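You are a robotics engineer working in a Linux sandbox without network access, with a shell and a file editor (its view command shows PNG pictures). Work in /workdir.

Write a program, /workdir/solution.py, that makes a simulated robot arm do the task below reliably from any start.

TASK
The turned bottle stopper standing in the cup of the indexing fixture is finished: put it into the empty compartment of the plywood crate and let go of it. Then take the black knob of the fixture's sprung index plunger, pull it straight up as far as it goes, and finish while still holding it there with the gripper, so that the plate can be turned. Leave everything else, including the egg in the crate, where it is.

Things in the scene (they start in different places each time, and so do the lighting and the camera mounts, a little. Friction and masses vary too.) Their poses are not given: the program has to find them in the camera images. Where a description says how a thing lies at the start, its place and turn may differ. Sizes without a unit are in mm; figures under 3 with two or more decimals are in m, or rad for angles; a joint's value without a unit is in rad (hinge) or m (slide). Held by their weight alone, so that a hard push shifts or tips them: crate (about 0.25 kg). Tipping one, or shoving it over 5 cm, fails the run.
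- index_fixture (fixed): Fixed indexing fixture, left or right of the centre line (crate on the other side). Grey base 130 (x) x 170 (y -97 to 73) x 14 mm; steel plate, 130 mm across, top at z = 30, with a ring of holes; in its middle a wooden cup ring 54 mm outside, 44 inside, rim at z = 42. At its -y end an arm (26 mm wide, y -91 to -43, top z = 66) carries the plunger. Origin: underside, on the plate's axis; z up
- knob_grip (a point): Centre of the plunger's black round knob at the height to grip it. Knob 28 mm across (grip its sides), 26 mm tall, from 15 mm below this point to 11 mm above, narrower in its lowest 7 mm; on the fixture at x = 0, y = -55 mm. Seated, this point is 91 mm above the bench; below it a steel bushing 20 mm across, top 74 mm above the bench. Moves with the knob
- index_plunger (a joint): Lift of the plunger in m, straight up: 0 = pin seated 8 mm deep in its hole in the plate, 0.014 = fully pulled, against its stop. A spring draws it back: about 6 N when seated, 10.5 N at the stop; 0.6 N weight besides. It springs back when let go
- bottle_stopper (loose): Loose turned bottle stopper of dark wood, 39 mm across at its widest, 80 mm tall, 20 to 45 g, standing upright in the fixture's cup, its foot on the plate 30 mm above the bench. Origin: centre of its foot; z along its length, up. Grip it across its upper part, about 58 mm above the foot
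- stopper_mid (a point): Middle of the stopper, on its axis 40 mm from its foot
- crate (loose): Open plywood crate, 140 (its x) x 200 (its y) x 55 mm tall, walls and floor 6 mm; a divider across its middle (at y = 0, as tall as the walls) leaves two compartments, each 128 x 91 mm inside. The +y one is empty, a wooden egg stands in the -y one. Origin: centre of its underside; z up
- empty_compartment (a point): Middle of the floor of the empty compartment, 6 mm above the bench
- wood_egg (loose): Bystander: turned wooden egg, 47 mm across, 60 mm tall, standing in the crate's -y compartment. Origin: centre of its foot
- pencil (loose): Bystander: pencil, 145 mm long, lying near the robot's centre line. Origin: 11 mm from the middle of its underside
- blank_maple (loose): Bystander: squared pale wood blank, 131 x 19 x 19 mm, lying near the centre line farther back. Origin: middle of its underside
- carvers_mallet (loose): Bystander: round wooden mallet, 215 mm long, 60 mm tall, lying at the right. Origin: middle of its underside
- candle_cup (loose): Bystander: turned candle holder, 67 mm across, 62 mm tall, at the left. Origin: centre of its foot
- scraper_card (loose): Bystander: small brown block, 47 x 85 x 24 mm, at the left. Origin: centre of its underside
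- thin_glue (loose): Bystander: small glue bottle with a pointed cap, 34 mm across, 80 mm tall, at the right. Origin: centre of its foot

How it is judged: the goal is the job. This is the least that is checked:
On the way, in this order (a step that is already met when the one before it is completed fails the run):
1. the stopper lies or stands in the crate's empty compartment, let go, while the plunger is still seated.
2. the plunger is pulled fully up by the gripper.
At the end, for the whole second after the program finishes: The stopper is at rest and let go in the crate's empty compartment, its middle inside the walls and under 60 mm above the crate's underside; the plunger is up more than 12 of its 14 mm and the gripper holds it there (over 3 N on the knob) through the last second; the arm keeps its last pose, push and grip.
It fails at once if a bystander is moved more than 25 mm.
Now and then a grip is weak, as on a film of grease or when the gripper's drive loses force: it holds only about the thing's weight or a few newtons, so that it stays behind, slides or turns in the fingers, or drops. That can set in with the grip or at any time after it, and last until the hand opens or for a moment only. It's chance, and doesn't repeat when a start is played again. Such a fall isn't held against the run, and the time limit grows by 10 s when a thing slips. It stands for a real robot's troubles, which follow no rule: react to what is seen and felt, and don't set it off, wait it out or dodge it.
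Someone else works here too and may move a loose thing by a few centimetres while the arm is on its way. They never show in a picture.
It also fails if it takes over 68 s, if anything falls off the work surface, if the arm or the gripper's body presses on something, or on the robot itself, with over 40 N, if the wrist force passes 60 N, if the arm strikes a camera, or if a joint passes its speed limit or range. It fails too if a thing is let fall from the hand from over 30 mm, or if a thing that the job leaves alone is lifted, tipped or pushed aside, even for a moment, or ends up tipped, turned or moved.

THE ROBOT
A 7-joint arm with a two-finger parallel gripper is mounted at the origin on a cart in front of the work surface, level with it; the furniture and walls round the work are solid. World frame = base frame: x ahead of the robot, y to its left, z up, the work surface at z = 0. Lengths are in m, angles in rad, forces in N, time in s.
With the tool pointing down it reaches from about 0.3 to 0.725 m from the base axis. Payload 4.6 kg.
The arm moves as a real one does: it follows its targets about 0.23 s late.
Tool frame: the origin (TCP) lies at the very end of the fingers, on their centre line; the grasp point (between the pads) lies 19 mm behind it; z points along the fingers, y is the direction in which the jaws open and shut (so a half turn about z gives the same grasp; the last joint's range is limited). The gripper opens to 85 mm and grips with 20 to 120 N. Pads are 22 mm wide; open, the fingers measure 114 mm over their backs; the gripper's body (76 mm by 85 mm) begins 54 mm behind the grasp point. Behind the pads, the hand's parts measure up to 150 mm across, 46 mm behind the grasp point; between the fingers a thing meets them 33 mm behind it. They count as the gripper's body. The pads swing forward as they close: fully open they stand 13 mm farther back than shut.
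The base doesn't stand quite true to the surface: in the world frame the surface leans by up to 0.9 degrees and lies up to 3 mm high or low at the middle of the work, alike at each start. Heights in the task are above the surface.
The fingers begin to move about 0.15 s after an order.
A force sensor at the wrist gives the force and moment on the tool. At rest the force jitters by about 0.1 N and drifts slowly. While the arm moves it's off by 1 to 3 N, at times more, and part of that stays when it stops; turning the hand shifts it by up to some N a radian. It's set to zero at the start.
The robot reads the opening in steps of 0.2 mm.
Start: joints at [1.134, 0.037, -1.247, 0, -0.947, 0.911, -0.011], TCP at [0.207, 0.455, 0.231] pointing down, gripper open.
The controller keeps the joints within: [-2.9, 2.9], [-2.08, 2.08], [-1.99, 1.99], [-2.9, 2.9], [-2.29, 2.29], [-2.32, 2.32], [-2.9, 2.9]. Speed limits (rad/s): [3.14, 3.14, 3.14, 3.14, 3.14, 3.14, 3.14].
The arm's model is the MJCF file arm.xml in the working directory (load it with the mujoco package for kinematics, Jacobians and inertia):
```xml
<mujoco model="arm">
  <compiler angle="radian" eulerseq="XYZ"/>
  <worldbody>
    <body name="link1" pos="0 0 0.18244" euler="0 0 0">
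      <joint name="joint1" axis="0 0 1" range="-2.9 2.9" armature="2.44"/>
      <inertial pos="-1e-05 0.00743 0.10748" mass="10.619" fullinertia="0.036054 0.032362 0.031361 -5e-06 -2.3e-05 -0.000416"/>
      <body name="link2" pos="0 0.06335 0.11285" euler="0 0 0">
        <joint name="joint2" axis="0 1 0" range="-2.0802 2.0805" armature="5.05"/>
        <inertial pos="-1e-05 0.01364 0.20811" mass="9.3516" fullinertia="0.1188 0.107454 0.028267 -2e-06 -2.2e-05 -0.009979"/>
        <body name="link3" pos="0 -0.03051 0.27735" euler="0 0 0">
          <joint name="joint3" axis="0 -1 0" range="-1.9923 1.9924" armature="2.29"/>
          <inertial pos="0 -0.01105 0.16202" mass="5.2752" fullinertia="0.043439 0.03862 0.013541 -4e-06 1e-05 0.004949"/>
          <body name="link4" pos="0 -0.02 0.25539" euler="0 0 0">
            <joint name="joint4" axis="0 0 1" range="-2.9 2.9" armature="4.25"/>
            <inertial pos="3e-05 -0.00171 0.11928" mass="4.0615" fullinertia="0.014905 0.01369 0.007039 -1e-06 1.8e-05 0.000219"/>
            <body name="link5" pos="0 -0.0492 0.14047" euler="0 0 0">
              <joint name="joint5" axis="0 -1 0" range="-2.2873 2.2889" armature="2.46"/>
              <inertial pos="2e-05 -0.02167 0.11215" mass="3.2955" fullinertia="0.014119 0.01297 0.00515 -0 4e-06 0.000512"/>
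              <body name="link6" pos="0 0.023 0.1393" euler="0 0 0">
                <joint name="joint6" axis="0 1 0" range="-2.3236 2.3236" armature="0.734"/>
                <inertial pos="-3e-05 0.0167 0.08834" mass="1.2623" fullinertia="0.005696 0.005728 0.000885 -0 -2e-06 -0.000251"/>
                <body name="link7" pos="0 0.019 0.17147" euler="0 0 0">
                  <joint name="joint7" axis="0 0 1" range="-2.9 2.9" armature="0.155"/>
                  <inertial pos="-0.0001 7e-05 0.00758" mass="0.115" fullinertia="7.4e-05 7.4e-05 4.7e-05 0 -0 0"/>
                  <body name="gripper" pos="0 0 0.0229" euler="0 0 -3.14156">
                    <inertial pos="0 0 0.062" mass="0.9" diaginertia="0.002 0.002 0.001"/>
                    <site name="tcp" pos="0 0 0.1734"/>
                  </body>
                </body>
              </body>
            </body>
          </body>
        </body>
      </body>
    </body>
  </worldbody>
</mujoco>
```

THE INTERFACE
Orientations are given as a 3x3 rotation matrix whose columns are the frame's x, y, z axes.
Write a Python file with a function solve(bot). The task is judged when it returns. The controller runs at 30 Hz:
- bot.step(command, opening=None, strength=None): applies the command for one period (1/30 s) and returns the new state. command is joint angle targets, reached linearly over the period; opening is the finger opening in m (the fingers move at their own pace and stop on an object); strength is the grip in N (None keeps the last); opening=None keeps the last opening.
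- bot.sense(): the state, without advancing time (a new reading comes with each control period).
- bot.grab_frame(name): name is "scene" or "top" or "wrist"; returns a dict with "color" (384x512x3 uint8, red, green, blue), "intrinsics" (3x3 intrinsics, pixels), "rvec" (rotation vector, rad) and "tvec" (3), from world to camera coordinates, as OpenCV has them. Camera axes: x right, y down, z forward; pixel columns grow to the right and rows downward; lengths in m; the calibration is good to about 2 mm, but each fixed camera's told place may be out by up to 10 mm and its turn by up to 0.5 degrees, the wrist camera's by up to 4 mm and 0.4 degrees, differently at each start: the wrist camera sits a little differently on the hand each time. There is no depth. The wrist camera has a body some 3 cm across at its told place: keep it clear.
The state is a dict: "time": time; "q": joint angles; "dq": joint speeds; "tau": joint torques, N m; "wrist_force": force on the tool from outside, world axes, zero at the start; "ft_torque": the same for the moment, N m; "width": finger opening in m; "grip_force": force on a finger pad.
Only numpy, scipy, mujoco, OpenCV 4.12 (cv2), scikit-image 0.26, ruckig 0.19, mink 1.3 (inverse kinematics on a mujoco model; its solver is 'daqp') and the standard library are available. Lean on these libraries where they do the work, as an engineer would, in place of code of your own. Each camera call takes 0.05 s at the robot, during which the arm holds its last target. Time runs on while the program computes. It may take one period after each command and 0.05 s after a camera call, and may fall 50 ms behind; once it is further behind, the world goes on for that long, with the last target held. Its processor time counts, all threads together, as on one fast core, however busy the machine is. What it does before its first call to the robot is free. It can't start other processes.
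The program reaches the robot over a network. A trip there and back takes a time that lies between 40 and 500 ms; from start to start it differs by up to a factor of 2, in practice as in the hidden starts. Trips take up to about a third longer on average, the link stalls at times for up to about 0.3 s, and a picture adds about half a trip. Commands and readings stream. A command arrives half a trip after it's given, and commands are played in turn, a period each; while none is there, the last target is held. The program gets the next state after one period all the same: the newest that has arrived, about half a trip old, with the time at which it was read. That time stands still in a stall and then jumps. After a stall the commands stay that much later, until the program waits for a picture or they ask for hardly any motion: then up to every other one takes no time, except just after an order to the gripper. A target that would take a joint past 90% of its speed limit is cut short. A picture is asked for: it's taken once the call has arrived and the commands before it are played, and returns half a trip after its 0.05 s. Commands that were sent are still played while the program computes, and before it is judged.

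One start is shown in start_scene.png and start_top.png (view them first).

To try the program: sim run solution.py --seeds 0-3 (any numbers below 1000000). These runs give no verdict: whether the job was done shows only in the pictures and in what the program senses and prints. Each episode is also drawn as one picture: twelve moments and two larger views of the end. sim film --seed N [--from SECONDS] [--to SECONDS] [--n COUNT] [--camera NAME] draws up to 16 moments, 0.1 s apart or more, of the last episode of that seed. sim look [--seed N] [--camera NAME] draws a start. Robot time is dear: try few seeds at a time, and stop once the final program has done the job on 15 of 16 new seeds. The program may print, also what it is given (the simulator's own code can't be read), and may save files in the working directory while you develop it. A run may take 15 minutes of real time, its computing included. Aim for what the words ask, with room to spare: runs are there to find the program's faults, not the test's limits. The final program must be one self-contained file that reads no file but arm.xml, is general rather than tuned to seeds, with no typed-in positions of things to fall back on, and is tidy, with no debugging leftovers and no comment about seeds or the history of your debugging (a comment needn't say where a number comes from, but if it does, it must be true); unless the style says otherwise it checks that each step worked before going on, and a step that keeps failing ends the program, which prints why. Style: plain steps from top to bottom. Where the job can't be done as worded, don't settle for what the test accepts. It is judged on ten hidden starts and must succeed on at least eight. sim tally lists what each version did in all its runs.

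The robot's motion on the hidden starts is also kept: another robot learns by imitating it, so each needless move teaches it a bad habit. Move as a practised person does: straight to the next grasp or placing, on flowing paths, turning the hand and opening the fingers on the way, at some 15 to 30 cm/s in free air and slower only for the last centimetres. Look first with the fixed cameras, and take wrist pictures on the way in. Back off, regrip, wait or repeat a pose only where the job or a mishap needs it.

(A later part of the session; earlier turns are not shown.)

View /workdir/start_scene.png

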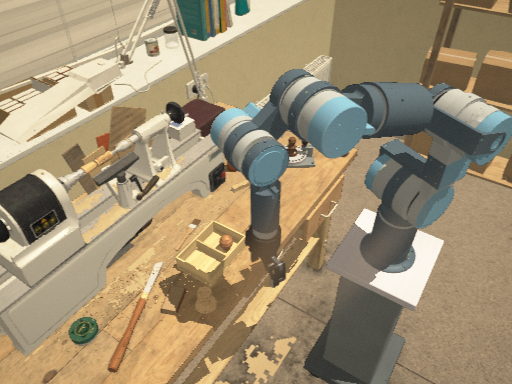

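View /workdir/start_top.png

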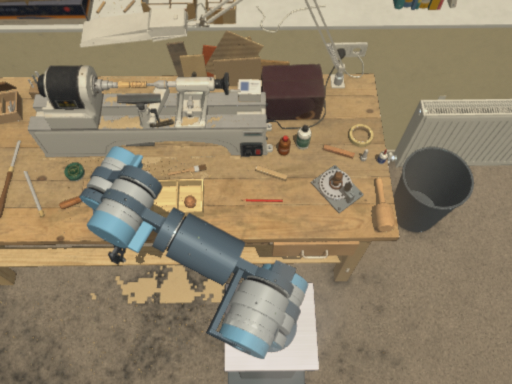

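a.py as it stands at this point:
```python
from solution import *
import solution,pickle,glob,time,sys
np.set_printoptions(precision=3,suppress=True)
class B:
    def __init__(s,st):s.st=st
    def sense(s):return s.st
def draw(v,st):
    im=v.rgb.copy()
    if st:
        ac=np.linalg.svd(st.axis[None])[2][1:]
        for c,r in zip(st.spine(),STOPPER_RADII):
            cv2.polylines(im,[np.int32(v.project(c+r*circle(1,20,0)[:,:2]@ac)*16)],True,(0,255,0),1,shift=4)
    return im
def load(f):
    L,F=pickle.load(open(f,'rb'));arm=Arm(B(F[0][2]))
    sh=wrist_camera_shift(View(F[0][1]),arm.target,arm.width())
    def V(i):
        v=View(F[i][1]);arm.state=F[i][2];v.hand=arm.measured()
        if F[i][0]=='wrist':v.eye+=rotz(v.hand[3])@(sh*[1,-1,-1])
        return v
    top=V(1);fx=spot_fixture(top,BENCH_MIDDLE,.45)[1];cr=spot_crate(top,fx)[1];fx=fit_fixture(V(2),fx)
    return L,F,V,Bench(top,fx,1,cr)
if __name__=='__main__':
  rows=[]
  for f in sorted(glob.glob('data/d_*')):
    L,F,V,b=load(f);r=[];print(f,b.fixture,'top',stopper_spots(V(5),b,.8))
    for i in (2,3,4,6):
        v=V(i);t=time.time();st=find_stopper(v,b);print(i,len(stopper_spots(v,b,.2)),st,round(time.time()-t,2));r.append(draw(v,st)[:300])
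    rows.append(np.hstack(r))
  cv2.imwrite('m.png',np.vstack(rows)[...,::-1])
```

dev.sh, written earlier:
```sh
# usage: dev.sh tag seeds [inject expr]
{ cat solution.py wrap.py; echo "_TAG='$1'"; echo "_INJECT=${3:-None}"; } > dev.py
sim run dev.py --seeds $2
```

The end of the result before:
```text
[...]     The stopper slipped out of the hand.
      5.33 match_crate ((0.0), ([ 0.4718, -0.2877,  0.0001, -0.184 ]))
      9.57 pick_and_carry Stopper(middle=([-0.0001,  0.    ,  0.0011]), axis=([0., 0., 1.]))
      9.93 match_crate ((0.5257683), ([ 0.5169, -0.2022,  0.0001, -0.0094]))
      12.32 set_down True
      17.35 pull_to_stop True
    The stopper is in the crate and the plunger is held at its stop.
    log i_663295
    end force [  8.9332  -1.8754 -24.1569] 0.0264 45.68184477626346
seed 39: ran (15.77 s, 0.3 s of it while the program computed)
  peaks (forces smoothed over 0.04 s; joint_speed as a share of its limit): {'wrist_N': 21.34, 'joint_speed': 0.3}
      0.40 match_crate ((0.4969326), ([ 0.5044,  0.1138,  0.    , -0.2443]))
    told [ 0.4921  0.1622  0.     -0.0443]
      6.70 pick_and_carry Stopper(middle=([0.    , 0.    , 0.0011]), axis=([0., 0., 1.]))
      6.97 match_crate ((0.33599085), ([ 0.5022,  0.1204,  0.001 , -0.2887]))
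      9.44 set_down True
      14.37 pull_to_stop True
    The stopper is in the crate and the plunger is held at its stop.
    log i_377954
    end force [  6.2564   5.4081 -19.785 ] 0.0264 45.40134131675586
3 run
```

```bash
cd /workdir; sim run solution.py --seeds 100-107 | grep -v -e printed
```

```text
seed 100: ran (13.91 s, 0.31 s of it while the program computed)
  peaks (forces smoothed over 0.04 s; joint_speed as a share of its limit): {'wrist_N': 28.95, 'joint_speed': 0.4}
    The stopper is in the crate and the plunger is held at its stop.
seed 101: ran (16.46 s, 0.31 s of it while the program computed)
  peaks (forces smoothed over 0.04 s; joint_speed as a share of its limit): {'wrist_N': 21.82, 'joint_speed': 0.26}
    The stopper is in the crate and the plunger is held at its stop.
seed 102: ran (14.51 s, 0.29 s of it while the program computed)
  peaks (forces smoothed over 0.04 s; joint_speed as a share of its limit): {'wrist_N': 22.48, 'joint_speed': 0.32}
    The stopper is in the crate and the plunger is held at its stop.
seed 103: ran (14.17 s, 0.3 s of it while the program computed)
  peaks (forces smoothed over 0.04 s; joint_speed as a share of its limit): {'wrist_N': 22.98, 'joint_speed': 0.27}
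    The stopper is in the crate and the plunger is held at its stop.
seed 104: ran (15.21 s, 0.28 s of it while the program computed)
  peaks (forces smoothed over 0.04 s; joint_speed as a share of its limit): {'wrist_N': 22.75, 'joint_speed': 0.24}
    The stopper is in the crate and the plunger is held at its stop.
seed 105: ran (14.62 s, 0.28 s of it while the program computed)
  peaks (forces smoothed over 0.04 s; joint_speed as a share of its limit): {'wrist_N': 21.7, 'joint_speed': 0.25}
    The stopper is in the crate and the plunger is held at its stop.
seed 106: ran (22.86 s, 0.55 s of it while the program computed)
  peaks (forces smoothed over 0.04 s; joint_speed as a share of its limit): {'wrist_N': 19.67, 'joint_speed': 0.31}
    The stopper slipped out of the hand.
    The stopper slipped out of the hand.
    The stopper is in the crate and the plunger is held at its stop.
seed 107: ran (14.64 s, 0.3 s of it while the program computed)
  peaks (forces smoothed over 0.04 s; joint_speed as a share of its limit): {'wrist_N': 26.86, 'joint_speed': 0.35}
    The stopper is in the crate and the plunger is held at its stop.
seed 100 drawn, picture: /workdir/pics/film_78_100.png
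seed 101 drawn, picture: /workdir/pics/film_78_101.png
seed 102 drawn, picture: /workdir/pics/film_78_102.png
seed 103 drawn, picture: /workdir/pics/film_78_103.png
seed 104 drawn, picture: /workdir/pics/film_78_104.png
seed 105 drawn, picture: /workdir/pics/film_78_105.png
seed 106 drawn, picture: /workdir/pics/film_78_106.png
seed 107 drawn, picture: /workdir/pics/film_78_107.png
8 run
```

```bash
cd /workdir; sim run solution.py --seeds 108-115 | grep -v -e printed -e drawn; python - <<'E'
import cv2,glob,numpy as np
ims=[]
for s in range(100,116):
    im=cv2.imread(sorted(glob.glob(f'pics/film_*_{s}.png'))[-1])
    t=np.hstack([cv2.resize(im[675:,130:470],None,fx=.6,fy=.6),cv2.resize(im[810:990,780:1060],None,fx=1.5,fy=1.5,interpolation=cv2.INTER_CUBIC)])
    cv2.putText(t,str(s),(5,20),0,.7,(0,255,255),2);ims.append(t)
ims+=[ims[0]*0]*2
cv2.imwrite('m.png',np.vstack([np.hstack(ims[i:i+3]) for i in range(0,18,3)]))
E
```

View /workdir/m.png

```text
seed 108: ran (15.03 s, 0.29 s of it while the program computed)
  peaks (forces smoothed over 0.04 s; joint_speed as a share of its limit): {'wrist_N': 21.85, 'joint_speed': 0.3}
    The stopper is in the crate and the plunger is held at its stop.
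seed 109: ran (18.24 s, 0.33 s of it while the program computed)
  peaks (forces smoothed over 0.04 s; joint_speed as a share of its limit): {'wrist_N': 21.14, 'joint_speed': 0.28}
    The stopper is in the crate and the plunger is held at its stop.
seed 110: ran (18.51 s, 0.28 s of it while the program computed)
  peaks (forces smoothed over 0.04 s; joint_speed as a share of its limit): {'wrist_N': 22.39, 'joint_speed': 0.25}
    The stopper is in the crate and the plunger is held at its stop.
seed 111: ran (19.67 s, 0.28 s of it while the program computed)
  peaks (forces smoothed over 0.04 s; joint_speed as a share of its limit): {'wrist_N': 22.2, 'joint_speed': 0.35}
    The stopper is in the crate and the plunger is held at its stop.
seed 112: ran (14.87 s, 0.28 s of it while the program computed)
  peaks (forces smoothed over 0.04 s; joint_speed as a share of its limit): {'wrist_N': 32.39, 'joint_speed': 0.29}
    The stopper is in the crate and the plunger is held at its stop.
seed 113: ran (19.97 s, 0.27 s of it while the program computed)
  peaks (forces smoothed over 0.04 s; joint_speed as a share of its limit): {'wrist_N': 27.04, 'joint_speed': 0.35}
    The stopper is in the crate and the plunger is held at its stop.
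seed 114: ran (17.41 s, 0.27 s of it while the program computed)
  peaks (forces smoothed over 0.04 s; joint_speed as a share of its limit): {'wrist_N': 21.26, 'joint_speed': 0.34}
    The stopper is in the crate and the plunger is held at its stop.
seed 115: ran (16.2 s, 0.29 s of it while the program computed)
  peaks (forces smoothed over 0.04 s; joint_speed as a share of its limit): {'wrist_N': 20.85, 'joint_speed': 0.33}
    The stopper is in the crate and the plunger is held at its stop.
8 run
```

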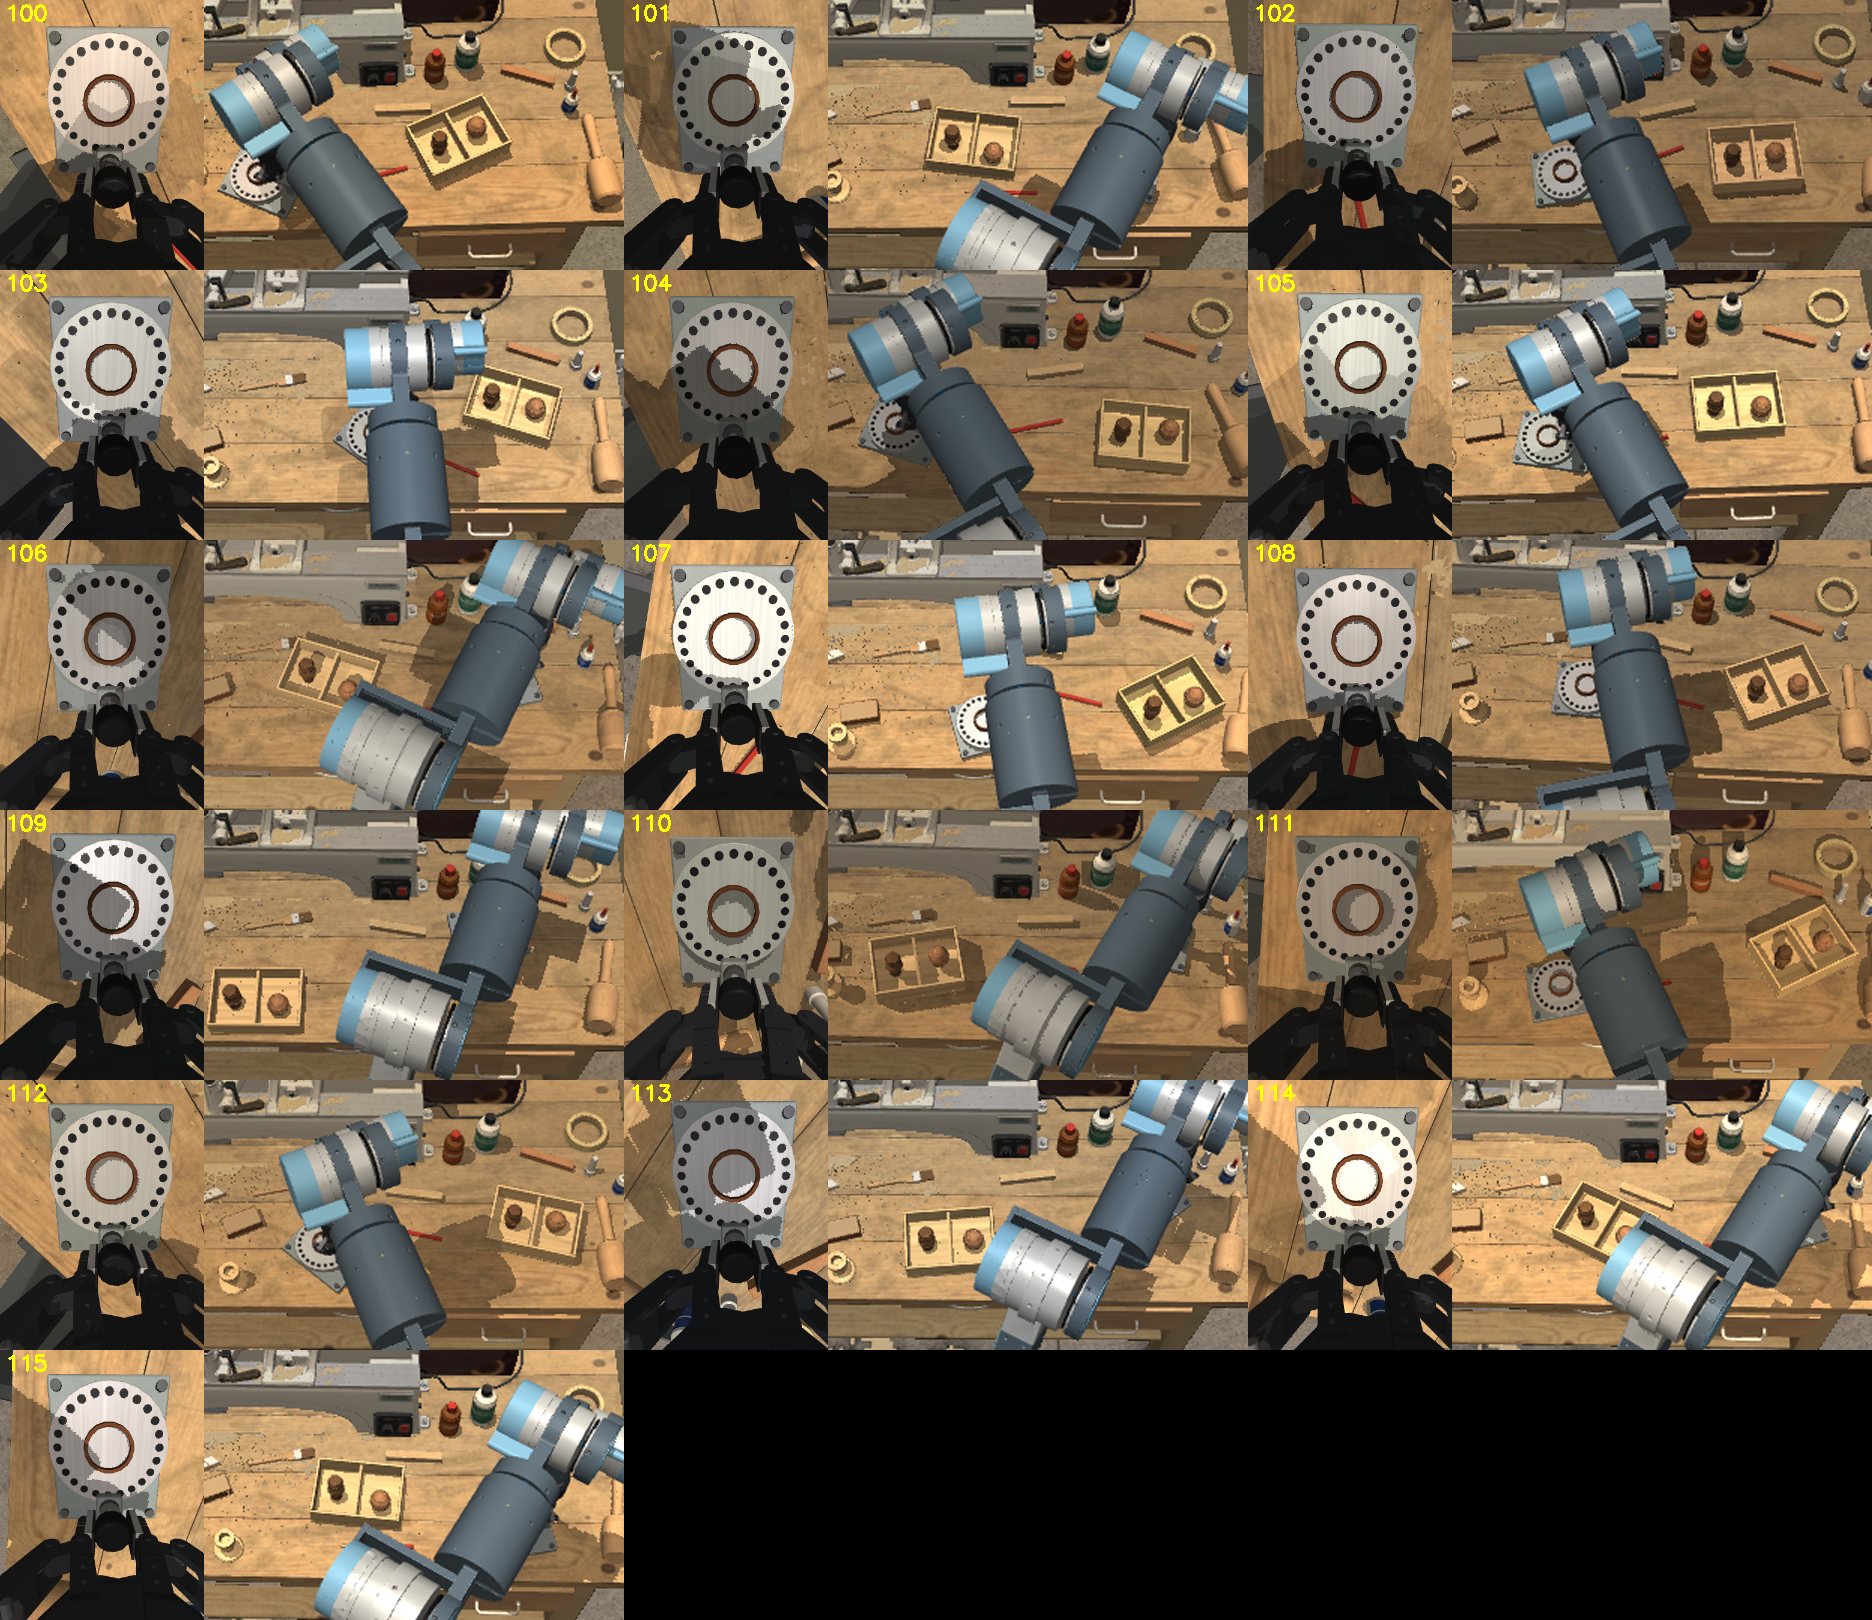

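```bash
cd /workdir; sim film --seed 106 --from 4.5 --to 13.5 --n 16 --camera wrist; sim tally | tail -30; mkdir -p dev && mv a.py b.py c.py dev.py dev.sh ex.py explore.py mot.py probe.py tr.py v1.py vis.py vis2.py wrap.py m.png m2.png data dev/; rm -rf __pycache__; ls . pics | grep -v -e film_ -e look_
```

```text
picture: /workdir/pics/part_1_106.png
versions 1-4: 28 runs
version 5, dev.py: 6 runs, on seeds 4-9; peak wrist force 24 N, highest fall 105 mm, largest shift of a thing to be left alone 142 mm
version 6, dev.py: 4 runs, on seeds 10-13; peak wrist force 54 N, highest fall 0 mm, largest shift of a thing to be left alone 0 mm
version 7, dev.py: 6 runs, on seeds 14-19; peak wrist force 29 N, highest fall 0 mm, largest shift of a thing to be left alone 0 mm
version 8, dev.py: 6 runs, on seeds 20-25; peak wrist force 75 N, highest fall 104 mm, largest shift of a thing to be left alone 42 mm
version 9, dev.py: 4 runs, on seeds 21-24; peak wrist force 63 N, highest fall 80 mm, largest shift of a thing to be left alone 0 mm
version 10, dev.py: 2 runs, on seeds 26-27; peak wrist force 27 N, highest fall 17 mm, largest shift of a thing to be left alone 0 mm
version 11, dev.py: 5 runs, on seeds 28-32; peak wrist force 25 N, highest fall 91 mm, largest shift of a thing to be left alone 7 mm
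version 12, dev.py: 2 runs, on seeds 33-34; peak wrist force 26 N, highest fall 0 mm, largest shift of a thing to be left alone 0 mm
version 13, dev.py: 2 runs, on seeds 35-36; peak wrist force 27 N, highest fall 63 mm, largest shift of a thing to be left alone 89 mm
version 14, dev.py: 2 runs, on seeds 21-22; peak wrist force 66 N, highest fall 47 mm, largest shift of a thing to be left alone 0 mm
version 15, dev.py: 3 runs, on seeds 37-39; peak wrist force 26 N, highest fall 0 mm, largest shift of a thing to be left alone 0 mm
version 16, solution.py as it stands: 16 runs, on seeds 100-115; peak wrist force 32 N, highest fall 0 mm, largest shift of a thing to be left alone 0 mm
.:
arm.xml
dev
pics
solution.py
start_scene.png
start_top.png

pics:
part_0_15.png
part_1_106.png
```

View /workdir/pics/part_1_106.png

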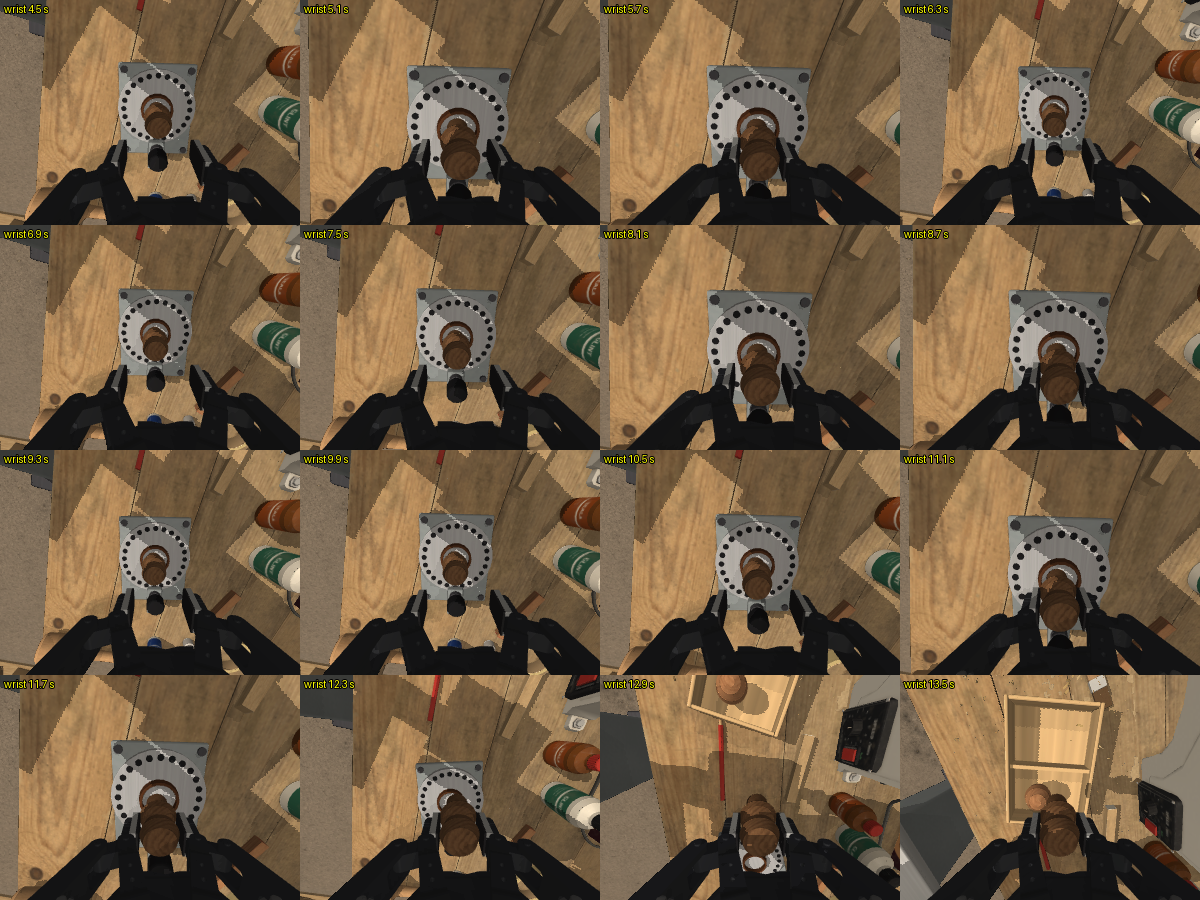

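```bash
cd /workdir; cat > dev/z.py <<'E'
import sys;sys.path[:0]=['/workdir','/workdir/dev'];sys.dont_write_bytecode=True
from a import *
rows=[]
for f in ('h_977964','h_302043'):
    L,F,V,b=load(f'dev/data/{f}.pkl')
    last=[i for i in range(len(F)) if F[i][0]=='wrist'][-2]
    rows.append(np.hstack([V(i).flatten(V(i).rgb,np.array([.47,0,.005,0]),220,.001)[::-1,::-1] for i in (1,3,last)]))
cv2.imwrite('dev/m.png',np.vstack(rows)[...,::-1])
E
python dev/z.py; sim film --seed 35 --from 9 --to 14 --n 8 --camera wrist;sim film --seed 36 --from 9.5 --to 15 --n 8 --camera wrist; python -c "
import cv2,glob,numpy as np
a=[cv2.imread(sorted(glob.glob(f'pics/part_*_{s}.png'))[-1]) for s in (35,36)];cv2.imwrite('dev/m2.png',np.vstack(a))"
```

View /workdir/dev/m.png

View /workdir/dev/m2.png

```text
picture: /workdir/pics/part_2_35.png
picture: /workdir/pics/part_3_36.png
```

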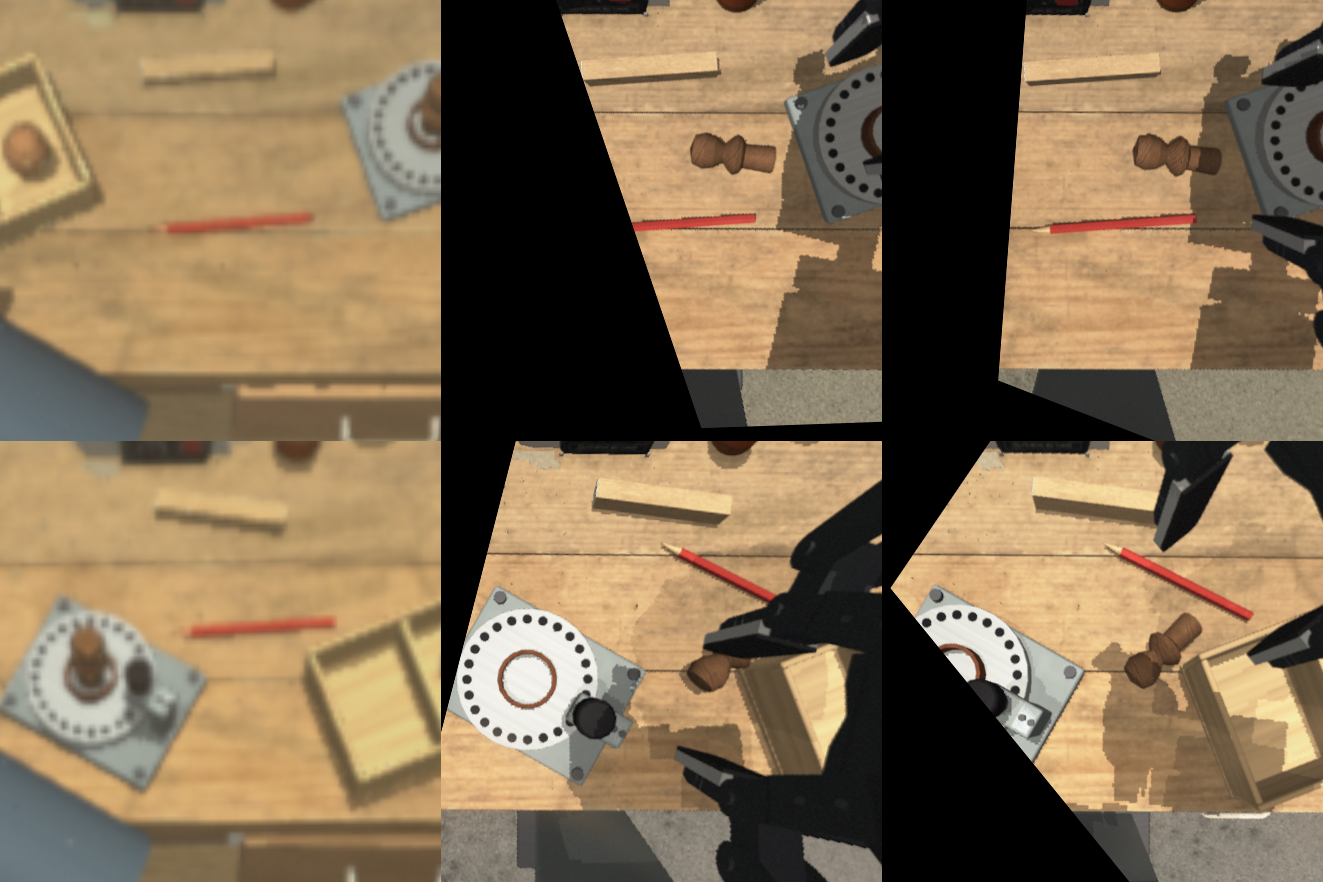

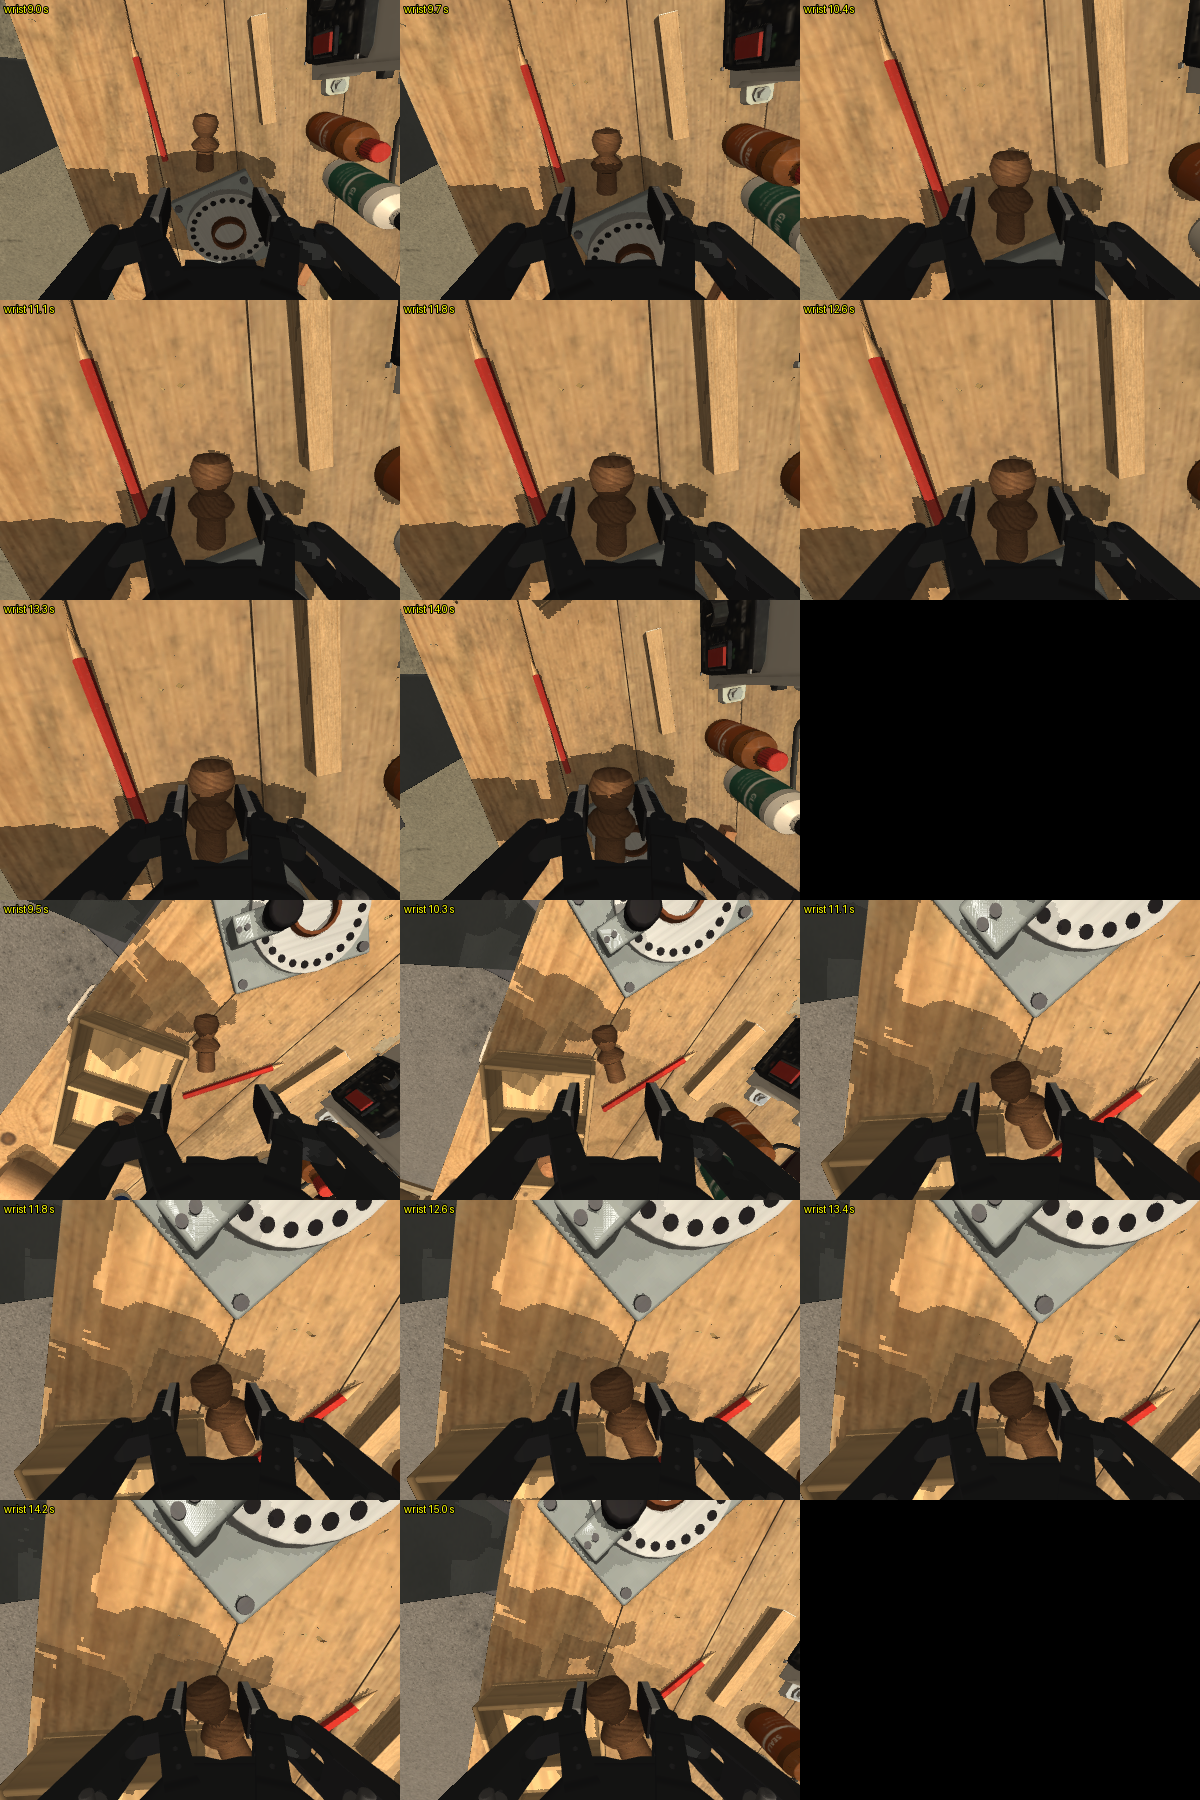

